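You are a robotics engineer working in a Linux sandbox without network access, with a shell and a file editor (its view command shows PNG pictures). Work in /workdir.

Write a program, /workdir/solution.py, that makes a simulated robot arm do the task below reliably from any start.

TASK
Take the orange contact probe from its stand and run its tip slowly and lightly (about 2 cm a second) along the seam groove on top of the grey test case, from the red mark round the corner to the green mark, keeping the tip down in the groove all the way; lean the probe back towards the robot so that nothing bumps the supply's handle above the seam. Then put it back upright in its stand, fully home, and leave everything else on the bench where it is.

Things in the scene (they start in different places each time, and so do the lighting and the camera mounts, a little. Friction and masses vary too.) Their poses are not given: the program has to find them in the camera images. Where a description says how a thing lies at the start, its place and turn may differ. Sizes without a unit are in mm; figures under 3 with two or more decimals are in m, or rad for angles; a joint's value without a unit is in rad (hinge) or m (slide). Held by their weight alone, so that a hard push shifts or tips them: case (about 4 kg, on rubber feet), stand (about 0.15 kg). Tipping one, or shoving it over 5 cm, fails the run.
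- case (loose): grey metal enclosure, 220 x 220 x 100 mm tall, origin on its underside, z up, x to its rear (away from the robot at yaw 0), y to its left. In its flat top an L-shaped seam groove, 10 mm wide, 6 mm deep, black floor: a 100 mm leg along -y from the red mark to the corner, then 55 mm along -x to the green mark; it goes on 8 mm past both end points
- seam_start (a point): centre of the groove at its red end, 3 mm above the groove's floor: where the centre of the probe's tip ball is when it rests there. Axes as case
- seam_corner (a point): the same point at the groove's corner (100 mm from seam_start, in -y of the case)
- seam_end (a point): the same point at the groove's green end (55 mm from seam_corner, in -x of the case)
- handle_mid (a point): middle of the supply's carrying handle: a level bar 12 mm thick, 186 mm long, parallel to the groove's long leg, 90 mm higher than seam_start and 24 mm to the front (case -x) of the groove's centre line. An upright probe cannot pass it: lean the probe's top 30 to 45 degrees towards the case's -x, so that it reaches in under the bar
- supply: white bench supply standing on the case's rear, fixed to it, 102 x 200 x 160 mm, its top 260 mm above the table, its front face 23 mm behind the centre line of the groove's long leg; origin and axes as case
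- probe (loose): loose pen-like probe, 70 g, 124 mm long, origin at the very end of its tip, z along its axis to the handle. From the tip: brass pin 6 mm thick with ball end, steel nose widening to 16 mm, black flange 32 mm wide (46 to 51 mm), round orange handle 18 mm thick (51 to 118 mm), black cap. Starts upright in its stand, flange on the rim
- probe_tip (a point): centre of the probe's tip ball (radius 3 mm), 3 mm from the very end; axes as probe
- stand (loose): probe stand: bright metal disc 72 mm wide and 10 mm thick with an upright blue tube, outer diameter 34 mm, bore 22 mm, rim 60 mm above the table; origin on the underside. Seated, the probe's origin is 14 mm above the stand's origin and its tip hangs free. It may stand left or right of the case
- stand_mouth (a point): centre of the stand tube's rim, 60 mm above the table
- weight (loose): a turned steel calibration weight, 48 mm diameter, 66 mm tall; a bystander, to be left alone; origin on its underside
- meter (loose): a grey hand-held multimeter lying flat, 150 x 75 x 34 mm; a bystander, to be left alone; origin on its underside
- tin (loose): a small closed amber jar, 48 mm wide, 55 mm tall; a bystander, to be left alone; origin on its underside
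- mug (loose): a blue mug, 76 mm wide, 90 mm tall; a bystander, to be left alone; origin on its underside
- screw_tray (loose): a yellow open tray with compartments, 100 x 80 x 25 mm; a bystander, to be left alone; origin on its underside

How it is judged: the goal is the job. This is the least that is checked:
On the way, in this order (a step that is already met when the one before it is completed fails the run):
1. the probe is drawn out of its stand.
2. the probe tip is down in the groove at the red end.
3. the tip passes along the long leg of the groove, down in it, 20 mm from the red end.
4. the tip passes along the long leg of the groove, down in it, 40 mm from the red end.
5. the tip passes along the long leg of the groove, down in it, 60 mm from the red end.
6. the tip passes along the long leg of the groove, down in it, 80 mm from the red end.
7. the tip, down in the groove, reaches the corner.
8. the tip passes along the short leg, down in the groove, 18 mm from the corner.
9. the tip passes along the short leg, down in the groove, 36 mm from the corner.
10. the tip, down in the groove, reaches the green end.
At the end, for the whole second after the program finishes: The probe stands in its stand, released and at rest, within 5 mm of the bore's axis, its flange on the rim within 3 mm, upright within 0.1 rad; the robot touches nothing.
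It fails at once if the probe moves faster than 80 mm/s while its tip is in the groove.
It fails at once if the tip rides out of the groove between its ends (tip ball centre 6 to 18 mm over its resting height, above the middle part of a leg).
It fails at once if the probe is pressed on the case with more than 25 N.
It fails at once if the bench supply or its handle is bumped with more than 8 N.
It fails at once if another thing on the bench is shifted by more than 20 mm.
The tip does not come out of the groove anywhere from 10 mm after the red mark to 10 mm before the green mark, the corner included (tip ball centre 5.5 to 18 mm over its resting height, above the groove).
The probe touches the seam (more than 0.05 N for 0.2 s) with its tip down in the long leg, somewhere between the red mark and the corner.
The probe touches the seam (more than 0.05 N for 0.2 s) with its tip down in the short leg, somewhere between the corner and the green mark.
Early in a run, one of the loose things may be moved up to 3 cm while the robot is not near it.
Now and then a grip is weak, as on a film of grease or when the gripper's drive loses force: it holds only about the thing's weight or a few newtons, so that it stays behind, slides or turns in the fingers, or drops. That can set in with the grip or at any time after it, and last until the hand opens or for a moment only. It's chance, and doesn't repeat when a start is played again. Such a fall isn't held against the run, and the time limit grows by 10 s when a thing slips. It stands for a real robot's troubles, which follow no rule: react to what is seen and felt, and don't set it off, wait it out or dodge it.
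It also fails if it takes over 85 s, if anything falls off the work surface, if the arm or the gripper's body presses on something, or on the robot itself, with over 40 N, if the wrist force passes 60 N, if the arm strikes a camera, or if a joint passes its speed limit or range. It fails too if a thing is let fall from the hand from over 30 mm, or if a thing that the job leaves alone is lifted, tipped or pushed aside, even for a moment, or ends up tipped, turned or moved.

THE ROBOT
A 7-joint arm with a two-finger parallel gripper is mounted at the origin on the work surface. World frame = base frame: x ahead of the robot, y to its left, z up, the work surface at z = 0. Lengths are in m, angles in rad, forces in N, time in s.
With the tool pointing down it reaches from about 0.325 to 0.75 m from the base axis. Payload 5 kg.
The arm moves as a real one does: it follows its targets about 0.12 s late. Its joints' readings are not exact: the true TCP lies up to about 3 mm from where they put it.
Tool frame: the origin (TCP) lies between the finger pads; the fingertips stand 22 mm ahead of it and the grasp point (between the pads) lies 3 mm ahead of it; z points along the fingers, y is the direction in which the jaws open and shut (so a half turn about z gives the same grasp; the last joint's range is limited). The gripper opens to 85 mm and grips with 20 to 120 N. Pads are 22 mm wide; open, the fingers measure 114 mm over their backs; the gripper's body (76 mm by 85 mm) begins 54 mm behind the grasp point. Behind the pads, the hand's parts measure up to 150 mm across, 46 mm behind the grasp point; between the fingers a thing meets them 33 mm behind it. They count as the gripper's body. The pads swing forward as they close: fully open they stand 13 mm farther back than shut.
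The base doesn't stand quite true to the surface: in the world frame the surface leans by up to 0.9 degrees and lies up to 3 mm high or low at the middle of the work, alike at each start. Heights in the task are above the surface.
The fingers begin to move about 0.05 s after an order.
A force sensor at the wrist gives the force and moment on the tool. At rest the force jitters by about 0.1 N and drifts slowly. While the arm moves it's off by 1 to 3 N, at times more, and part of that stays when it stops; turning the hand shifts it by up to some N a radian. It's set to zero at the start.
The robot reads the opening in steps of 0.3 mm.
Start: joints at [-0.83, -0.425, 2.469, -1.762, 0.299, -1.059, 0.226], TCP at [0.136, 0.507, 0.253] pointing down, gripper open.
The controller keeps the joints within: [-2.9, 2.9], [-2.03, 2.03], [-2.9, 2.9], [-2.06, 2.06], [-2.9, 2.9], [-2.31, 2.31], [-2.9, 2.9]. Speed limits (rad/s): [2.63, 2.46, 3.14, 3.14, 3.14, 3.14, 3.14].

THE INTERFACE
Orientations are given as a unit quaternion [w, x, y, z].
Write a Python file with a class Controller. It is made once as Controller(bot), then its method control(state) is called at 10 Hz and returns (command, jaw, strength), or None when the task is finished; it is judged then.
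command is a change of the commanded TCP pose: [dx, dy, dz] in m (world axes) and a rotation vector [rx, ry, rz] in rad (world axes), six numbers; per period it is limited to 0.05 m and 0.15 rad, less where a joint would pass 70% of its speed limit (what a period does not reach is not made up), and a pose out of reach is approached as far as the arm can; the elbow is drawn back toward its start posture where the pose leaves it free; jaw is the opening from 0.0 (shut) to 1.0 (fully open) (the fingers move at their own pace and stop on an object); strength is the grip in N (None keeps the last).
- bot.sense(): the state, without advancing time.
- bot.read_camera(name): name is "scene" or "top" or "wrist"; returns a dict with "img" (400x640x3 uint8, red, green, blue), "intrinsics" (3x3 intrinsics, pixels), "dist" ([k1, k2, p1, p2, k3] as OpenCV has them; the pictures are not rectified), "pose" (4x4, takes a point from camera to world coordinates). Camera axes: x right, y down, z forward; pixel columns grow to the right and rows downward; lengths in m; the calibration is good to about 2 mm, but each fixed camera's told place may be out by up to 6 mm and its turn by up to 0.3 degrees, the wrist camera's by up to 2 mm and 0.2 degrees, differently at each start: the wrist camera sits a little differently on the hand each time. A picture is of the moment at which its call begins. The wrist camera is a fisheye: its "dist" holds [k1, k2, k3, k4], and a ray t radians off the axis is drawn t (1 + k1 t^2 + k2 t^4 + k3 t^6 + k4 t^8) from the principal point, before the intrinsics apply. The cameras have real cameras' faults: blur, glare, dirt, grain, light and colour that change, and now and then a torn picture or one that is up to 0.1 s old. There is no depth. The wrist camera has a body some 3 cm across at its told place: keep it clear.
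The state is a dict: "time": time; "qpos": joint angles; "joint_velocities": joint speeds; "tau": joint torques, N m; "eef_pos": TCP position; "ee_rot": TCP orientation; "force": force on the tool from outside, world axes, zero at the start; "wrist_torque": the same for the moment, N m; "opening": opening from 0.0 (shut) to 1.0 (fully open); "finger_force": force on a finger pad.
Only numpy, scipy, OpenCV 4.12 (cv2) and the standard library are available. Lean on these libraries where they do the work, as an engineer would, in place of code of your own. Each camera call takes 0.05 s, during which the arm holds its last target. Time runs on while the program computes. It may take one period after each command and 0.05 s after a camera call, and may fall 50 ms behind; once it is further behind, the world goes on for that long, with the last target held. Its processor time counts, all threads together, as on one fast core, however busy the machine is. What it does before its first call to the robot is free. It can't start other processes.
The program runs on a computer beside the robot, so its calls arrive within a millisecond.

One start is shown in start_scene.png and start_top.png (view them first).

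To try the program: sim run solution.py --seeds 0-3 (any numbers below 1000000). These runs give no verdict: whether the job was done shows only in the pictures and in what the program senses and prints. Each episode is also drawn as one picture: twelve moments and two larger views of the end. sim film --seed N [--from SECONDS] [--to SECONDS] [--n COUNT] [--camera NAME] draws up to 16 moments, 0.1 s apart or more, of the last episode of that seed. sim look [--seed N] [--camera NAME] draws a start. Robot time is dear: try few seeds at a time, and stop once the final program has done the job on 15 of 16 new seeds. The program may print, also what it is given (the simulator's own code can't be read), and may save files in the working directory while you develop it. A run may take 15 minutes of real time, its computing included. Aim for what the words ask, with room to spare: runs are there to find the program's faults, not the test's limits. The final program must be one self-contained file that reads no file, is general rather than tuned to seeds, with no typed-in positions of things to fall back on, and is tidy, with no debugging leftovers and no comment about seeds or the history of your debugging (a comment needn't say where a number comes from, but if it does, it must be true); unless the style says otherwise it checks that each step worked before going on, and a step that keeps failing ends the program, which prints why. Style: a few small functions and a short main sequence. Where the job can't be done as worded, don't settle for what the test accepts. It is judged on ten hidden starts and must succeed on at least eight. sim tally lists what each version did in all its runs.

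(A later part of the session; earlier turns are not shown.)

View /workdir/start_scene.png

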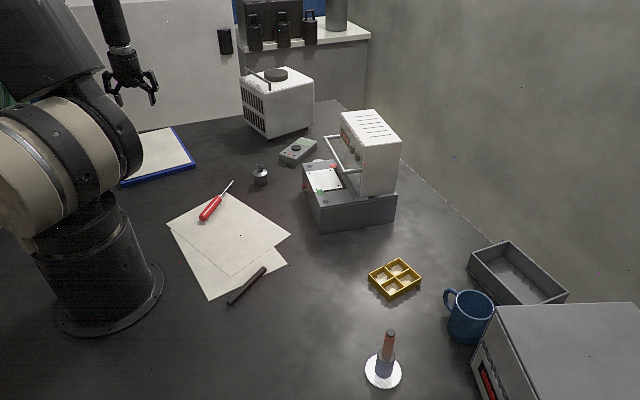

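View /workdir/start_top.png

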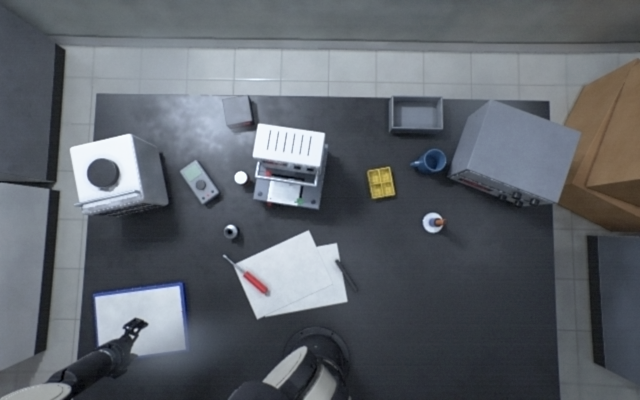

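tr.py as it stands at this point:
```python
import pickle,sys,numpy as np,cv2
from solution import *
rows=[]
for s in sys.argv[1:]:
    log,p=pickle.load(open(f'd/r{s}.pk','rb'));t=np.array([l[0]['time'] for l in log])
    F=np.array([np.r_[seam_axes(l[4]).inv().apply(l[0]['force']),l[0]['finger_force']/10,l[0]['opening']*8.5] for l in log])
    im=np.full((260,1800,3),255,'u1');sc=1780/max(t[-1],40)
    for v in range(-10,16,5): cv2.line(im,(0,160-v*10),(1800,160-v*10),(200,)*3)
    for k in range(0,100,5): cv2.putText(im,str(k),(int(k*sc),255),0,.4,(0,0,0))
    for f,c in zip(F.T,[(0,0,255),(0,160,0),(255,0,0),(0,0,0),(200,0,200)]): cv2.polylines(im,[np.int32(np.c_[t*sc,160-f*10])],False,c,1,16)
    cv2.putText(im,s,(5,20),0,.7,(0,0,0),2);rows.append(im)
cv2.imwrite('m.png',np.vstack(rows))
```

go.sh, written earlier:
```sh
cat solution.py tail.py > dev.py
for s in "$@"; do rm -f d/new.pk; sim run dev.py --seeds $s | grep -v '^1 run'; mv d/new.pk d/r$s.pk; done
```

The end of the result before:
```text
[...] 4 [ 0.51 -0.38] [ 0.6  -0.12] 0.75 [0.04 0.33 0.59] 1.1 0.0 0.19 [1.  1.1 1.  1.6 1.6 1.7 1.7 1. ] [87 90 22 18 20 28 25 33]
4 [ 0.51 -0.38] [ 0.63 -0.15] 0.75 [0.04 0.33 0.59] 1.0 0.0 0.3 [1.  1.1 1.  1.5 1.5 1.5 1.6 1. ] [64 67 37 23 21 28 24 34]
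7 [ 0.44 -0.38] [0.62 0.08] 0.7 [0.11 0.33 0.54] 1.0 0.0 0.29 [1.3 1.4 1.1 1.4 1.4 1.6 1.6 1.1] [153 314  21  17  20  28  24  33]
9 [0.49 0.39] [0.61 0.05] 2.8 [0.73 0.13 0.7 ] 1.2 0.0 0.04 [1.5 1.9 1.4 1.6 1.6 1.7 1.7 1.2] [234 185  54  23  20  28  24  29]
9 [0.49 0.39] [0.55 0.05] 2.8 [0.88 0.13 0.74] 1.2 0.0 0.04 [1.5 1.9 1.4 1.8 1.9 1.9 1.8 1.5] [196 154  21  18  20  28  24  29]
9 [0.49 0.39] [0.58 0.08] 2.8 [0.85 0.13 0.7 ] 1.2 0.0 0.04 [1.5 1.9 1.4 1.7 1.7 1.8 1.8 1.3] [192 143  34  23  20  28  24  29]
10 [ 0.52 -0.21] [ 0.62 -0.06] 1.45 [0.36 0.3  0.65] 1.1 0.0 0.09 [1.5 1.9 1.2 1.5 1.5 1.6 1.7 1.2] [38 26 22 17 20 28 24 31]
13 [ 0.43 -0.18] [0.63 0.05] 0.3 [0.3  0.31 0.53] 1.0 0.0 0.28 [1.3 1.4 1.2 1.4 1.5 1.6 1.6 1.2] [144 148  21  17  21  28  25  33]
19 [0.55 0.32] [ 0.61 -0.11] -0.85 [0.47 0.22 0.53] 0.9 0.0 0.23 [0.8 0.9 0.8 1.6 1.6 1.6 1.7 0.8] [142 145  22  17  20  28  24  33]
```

```bash
cd /workdir; bash go.sh 1 100 101 102 103 104 105 106 | grep -v drawn;  python3 tr.py 1 100 101 102 103 104 105 106
```

View /workdir/m.png

```text
seed 1: ran (50.59 s, 1.49 s of it while the program computed)
  peaks (forces smoothed over 0.04 s; joint_speed as a share of its limit): {'wrist_N': 11.74, 'joint_speed': 0.3}
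  printed:
      low see_hold (array([ 0.075 , -0.0023,  0.0998,  0.6445]), np.float64(0.5320895522388059))
    Gripping again: the probe has shifted in the fingers
    Done: the seam is traced and the probe is back in its stand.
    see_case 0.99 0.82 | see_hold 0.53 0.68 0.69 0.71 0.64 0.64 0.69 0.64 0.67 | see_seated 0.71 0.60 0.59 0.68 | see_stand 0.69 | 
    hold (75.0 99.8 37) (63.9 81.6 38) (64.1 81.2 38) (63.9 82.0 38) (63.3 83.4 38) (64.3 82.5 39) (64.3 81.9 39) (63.6 82.2 38) (63.8 82.3 38)
    WEAK 8.2833 9.3833 12
seed 100: ran (43.03 s, 0.33 s of it while the program computed)
  peaks (forces smoothed over 0.04 s; joint_speed as a share of its limit): {'wrist_N': 8.15, 'joint_speed': 0.33}
  printed:
    Done: the seam is traced and the probe is back in its stand.
    see_case 0.97 0.75 | see_hold 0.66 0.72 0.81 0.73 0.72 0.76 0.74 0.68 | see_seated 0.69 0.67 0.65 | see_stand 0.86 | 
    hold (64.0 82.0 38) (64.0 82.9 38) (64.3 82.5 39) (64.1 84.1 39) (64.5 83.0 39) (65.2 82.1 40) (64.8 82.2 39) (64.6 81.8 39)
seed 101: ran (45.32 s, 1.72 s of it while the program computed)
  peaks (forces smoothed over 0.04 s; joint_speed as a share of its limit): {'wrist_N': 17.7, 'joint_speed': 0.35}
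  printed:
      low see_seated ((array([ 0.5846, -0.3752, -0.0025]), array([ 0.585 , -0.3754,  0.0145])), np.float64(0.5075757575757576))
      low see_seated ((array([ 0.5845, -0.3728, -0.0009]), array([ 0.5855, -0.3729,  0.0161])), np.float64(0.5466101694915254))
      low see_stand (array([ 0.5834, -0.373 , -0.0028]), np.float64(0.46808510638297873))
    Done: the seam is traced and the probe is back in its stand.
    see_case 0.98 0.79 | see_hold 0.76 0.85 0.81 0.69 0.56 0.76 0.84 0.82 | see_seated 0.51 0.55 0.55 | see_stand 0.47 | 
    hold (64.3 83.4 39) (64.3 83.0 39) (64.1 81.7 39) (63.9 82.0 39) (64.9 81.2 40) (65.7 80.0 40) (64.6 81.0 39) (64.4 82.0 39)
seed 102: ran (10.54 s, 0.24 s of it while the program computed)
  peaks (forces smoothed over 0.04 s; joint_speed as a share of its limit): {'wrist_N': 4.44, 'joint_speed': 0.48}
  printed:
    Stopped: the arm cannot reach its pose
    see_case  | see_hold  | see_seated  | see_stand  | 
    hold 
seed 103: ran (93.54 s, 6.84 s of it while the program computed)
  peaks (forces smoothed over 0.04 s; joint_speed as a share of its limit): {'wrist_N': 11.94, 'joint_speed': 0.52}
  printed:
      low see_hold (array([0.0513, 0.0001, 0.1017, 0.4895]), np.float64(0.46))
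    Starting over: the probe has shifted in the fingers
      low see_hold (array([0.0499, 0.0001, 0.1014, 0.4597]), np.float64(0.5360824742268041))
      low see_seated ((array([ 0.4764,  0.3772, -0.    ]), array([0.4753, 0.3789, 0.017 ])), np.float64(0.47058823529411764))
      low see_hold (array([ 0.0645, -0.0001,  0.0821,  0.6781]), np.float64(0.5))
    Gripping again: the grip is weak
      low see_hold (array([0.0645, 0.0001, 0.0814, 0.6765]), np.float64(0.4878048780487805))
      low see_hold (array([0.0722, 0.0004, 0.0772, 0.7855]), np.float64(0.4592592592592593))
    Starting over: the probe has shifted in the fingers
      low see_hold (array([0.072 , 0.0005, 0.0771, 0.784 ]), np.float64(0.5185185185185185))
      low see_hold (array([0.0724, 0.0006, 0.0768, 0.7816]), np.float64(0.49074074074074076))
    see_case 0.97 0.87 | see_hold 0.72 0.72 0.46 0.54 0.57 0.67 0.50 0.49 0.46 0.52 0.49 0.70 0.71 0.81 0.77 0.66 0.77 0.73 | see_seated 0.64 0.66 0.68 0.47 0.75 0.62 0.71 | see_stand 0.70 0.81 | 
    hold (63.9 81.6 39) (64.0 80.7 39) (51.3 101.7 28) (49.9 101.4 26) (52.5 90.7 31) (51.6 92.1 30) (64.5 82.1 39) (64.5 81.4 39) (72.2 77.2 45) (72.0 77.1 45) (72.4 76.8 45) (63.5 81.8 39) (63.6 80.9 39) (63.6 80.9 39) (63.2 82.8 39) (63.8 81.9 39) (64.4 81.0 40) (63.9 80.2 39)
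    WEAK 10.125 40.5333 27
    see_case 0.97 0.87 | see_hold 0.72 0.72 0.46 0.54 0.57 0.67 0.50 0.49 0.46 0.52 0.49 0.70 0.71 0.81 0.77 0.66 0.77 0.73 0.69 | see_seated 0.64 0.66 0.68 0.47 0.75 0.62 0.71 | see_stand 0.70 0.81 0.82 | 
    hold (63.9 81.6 39) (64.0 80.7 39) (51.3 101.7 28) (49.9 101.4 26) (52.5 90.7 31) (51.6 92.1 30) (64.5 82.1 39) (64.5 81.4 39) (72.2 77.2 45) (72.0 77.1 45) (72.4 76.8 45) (63.5 81.8 39) (63.6 80.9 39) (63.6 80.9 39) (63.2 82.8 39) (63.8 81.9 39) (64.4 81.0 40) (63.9 80.2 39) (64.0 79.8 39)
    WEAK 10.125 40.5333 27
    see_case 0.97 0.87 | see_hold 0.72 0.72 0.46 0.54 0.57 0.67 0.50 0.49 0.46 0.52 0.49 0.70 0.71 0.81 0.77 0.66 0.77 0.73 0.69 | see_seated 0.64 0.66 0.68 0.47 0.75 0.62 0.71 | see_stand 0.70 0.81 0.82 | 
    hold (63.9 81.6 39) (64.0 80.7 39) (51.3 101.7 28) (49.9 101.4 26) (52.5 90.7 31) (51.6 92.1 30) (64.5 82.1 39) (64.5 81.4 39) (72.2 77.2 45) (72.0 77.1 45) (72.4 76.8 45) (63.5 81.8 39) (63.6 80.9 39) (63.6 80.9 39) (63.2 82.8 39) (63.8 81.9 39) (64.4 81.0 40) (63.9 80.2 39) (64.0 79.8 39)
    WEAK 10.125 40.5333 27
    see_case 0.97 0.87 | see_hold 0.72 0.72 0.46 0.54 0.57 0.67 0.50 0.49 0.46 0.52 0.49 0.70 0.71 0.81 0.77 0.66 0.77 0.73 0.69 | see_seated 0.64 0.66 0.68 0.47 0.75 0.62 0.71 | see_stand 0.70 0.81 0.82 | 
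    hold (63.9 81.6 39) (64.0 80.7 39) (51.3 101.7 28) (49.9 101.4 26) (52.5 90.7 31) (51.6 92.1 30) (64.5 82.1 39) (64.5 81.4 39) (72.2 77.2 45) (72.0 77.1 45) (72.4 76.8 45) (63.5 81.8 39) (63.6 80.9 39) (63.6 80.9 39) (63.2 82.8 39) (63.8 81.9 39) (64.4 81.0 40) (63.9 80.2 39) (64.0 79.8 39)
    WEAK 10.125 40.5333 27
    see_case 0.97 0.87 | see_hold 0.72 0.72 0.46 0.54 0.57 0.67 0.50 0.49 0.46 0.52 0.49 0.70 0.71 0.81 0.77 0.66 0.77 0.73 0.69 | see_seated 0.64 0.66 0.68 0.47 0.75 0.62 0.71 | see_stand 0.70 0.81 0.82 | 
    hold (63.9 81.6 39) (64.0 80.7 39) (51.3 101.7 28) (49.9 101.4 26) (52.5 90.7 31) (51.6 92.1 30) (64.5 82.1 39) (64.5 81.4 39) (72.2 77.2 45) (72.0 77.1 45) (72.4 76.8 45) (63.5 81.8 39) (63.6 80.9 39) (63.6 80.9 39) (63.2 82.8 39) (63.8 81.9 39) (64.4 81.0 40) (63.9 80.2 39) (64.0 79.8 39)
    WEAK 10.125 40.5333 27
    see_case 0.97 0.87 | see_hold 0.72 0.72 0.46 0.54 0.57 0.67 0.50 0.49 0.46 0.52 0.49 0.70 0.71 0.81 0.77 0.66 0.77 0.73 0.69 | see_seated 0.64 0.66 0.68 0.47 0.75 0.62 0.71 | see_stand 0.70 0.81 0.82 | 
    hold (63.9 81.6 39) (64.0 80.7 39) (51.3 101.7 28) (49.9 101.4 26) (52.5 90.7 31) (51.6 92.1 30) (64.5 82.1 39) (64.5 81.4 39) (72.2 77.2 45) (72.0 77.1 45) (72.4 76.8 45) (63.5 81.8 39) (63.6 80.9 39) (63.6 80.9 39) (63.2 82.8 39) (63.8 81.9 39) (64.4 81.0 40) (63.9 80.2 39) (64.0 79.8 39)
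    WEAK 10.125 40.5333 27
    see_case 0.97 0.87 | see_hold 0.72 0.72 0.46 0.54 0.57 0.67 0.50 0.49 0.46 0.52 0.49 0.70 0.71 0.81 0.77 0.66 0.77 0.73 0.69 | see_seated 0.64 0.66 0.68 0.47 0.75 0.62 0.71 | see_stand 0.70 0.81 0.82 | 
    hold (63.9 81.6 39) (64.0 80.7 39) (51.3 101.7 28) (49.9 101.4 26) (52.5 90.7 31) (51.6 92.1 30) (64.5 82.1 39) (64.5 81.4 39) (72.2 77.2 45) (72.0 77.1 45) (72.4 76.8 45) (63.5 81.8 39) (63.6 80.9 39) (63.6 80.9 39) (63.2 82.8 39) (63.8 81.9 39) (64.4 81.0 40) (63.9 80.2 39) (64.0 79.8 39)
    WEAK 10.125 40.5333 27
    see_case 0.97 0.87 | see_hold 0.72 0.72 0.46 0.54 0.57 0.67 0.50 0.49 0.46 0.52 0.49 0.70 0.71 0.81 0.77 0.66 0.77 0.73 0.69 | see_seated 0.64 0.66 0.68 0.47 0.75 0.62 0.71 | see_stand 0.70 0.81 0.82 | 
    hold (63.9 81.6 39) (64.0 80.7 39) (51.3 101.7 28) (49.9 101.4 26) (52.5 90.7 31) (51.6 92.1 30) (64.5 82.1 39) (64.5 81.4 39) (72.2 77.2 45) (72.0 77.1 45) (72.4 76.8 45) (63.5 81.8 39) (63.6 80.9 39) (63.6 80.9 39) (63.2 82.8 39) (63.8 81.9 39) (64.4 81.0 40) (63.9 80.2 39) (64.0 79.8 39)
    WEAK 10.125 40.5333 27
    Done: the seam is traced and the probe is back in its stand.
    see_case 0.97 0.87 | see_hold 0.72 0.72 0.46 0.54 0.57 0.67 0.50 0.49 0.46 0.52 0.49 0.70 0.71 0.81 0.77 0.66 0.77 0.73 0.69 | see_seated 0.64 0.66 0.68 0.47 0.75 0.62 0.71 0.58 | see_stand 0.70 0.81 0.82 | 
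    hold (63.9 81.6 39) (64.0 80.7 39) (51.3 101.7 28) (49.9 101.4 26) (52.5 90.7 31) (51.6 92.1 30) (64.5 82.1 39) (64.5 81.4 39) (72.2 77.2 45) (72.0 77.1 45) (72.4 76.8 45) (63.5 81.8 39) (63.6 80.9 39) (63.6 80.9 39) (63.2 82.8 39) (63.8 81.9 39) (64.4 81.0 40) (63.9 80.2 39) (64.0 79.8 39)
    WEAK 10.125 40.5333 27
seed 104: ran (41.38 s, 0.68 s of it while the program computed)
  peaks (forces smoothed over 0.04 s; joint_speed as a share of its limit): {'wrist_N': 16.72, 'joint_speed': 0.31}
  printed:
    Done: the seam is traced and the probe is back in its stand.
    see_case 0.99 0.82 | see_hold 0.76 0.84 0.74 0.73 0.70 0.76 0.82 0.85 | see_seated 0.72 0.64 0.73 | see_stand 0.72 | 
    hold (63.9 83.1 39) (63.8 82.9 39) (63.9 82.8 39) (63.4 83.9 39) (64.5 82.7 40) (64.7 82.3 40) (64.0 81.4 39) (63.8 82.7 39)
seed 105: ran (46.22 s, 1.52 s of it while the program computed)
  peaks (forces smoothed over 0.04 s; joint_speed as a share of its limit): {'wrist_N': 18.27, 'joint_speed': 0.27}
  printed:
    Done: the seam is traced and the probe is back in its stand.
    see_case 0.98 0.70 | see_hold 0.68 0.74 0.79 0.57 0.60 0.81 0.78 0.76 | see_seated 0.59 0.59 0.62 | see_stand 0.66 | 
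    hold (64.4 83.1 39) (64.4 83.8 39) (64.4 83.5 39) (64.2 84.7 40) (65.3 83.9 41) (65.0 83.7 40) (64.5 83.9 39) (64.6 83.7 40)
seed 106: ran (42.71 s, 0.61 s of it while the program computed)
  peaks (forces smoothed over 0.04 s; joint_speed as a share of its limit): {'wrist_N': 11.13, 'joint_speed': 0.35}
  printed:
    Done: the seam is traced and the probe is back in its stand.
    see_case 0.99 0.71 | see_hold 0.74 0.83 0.76 0.77 0.70 0.62 0.81 0.86 | see_seated 0.71 0.65 0.72 | see_stand 0.68 | 
    hold (64.1 83.3 39) (64.0 83.2 39) (64.0 83.2 39) (63.5 85.4 39) (64.4 84.0 40) (64.8 82.6 40) (64.2 82.9 39) (64.1 82.9 39)
```

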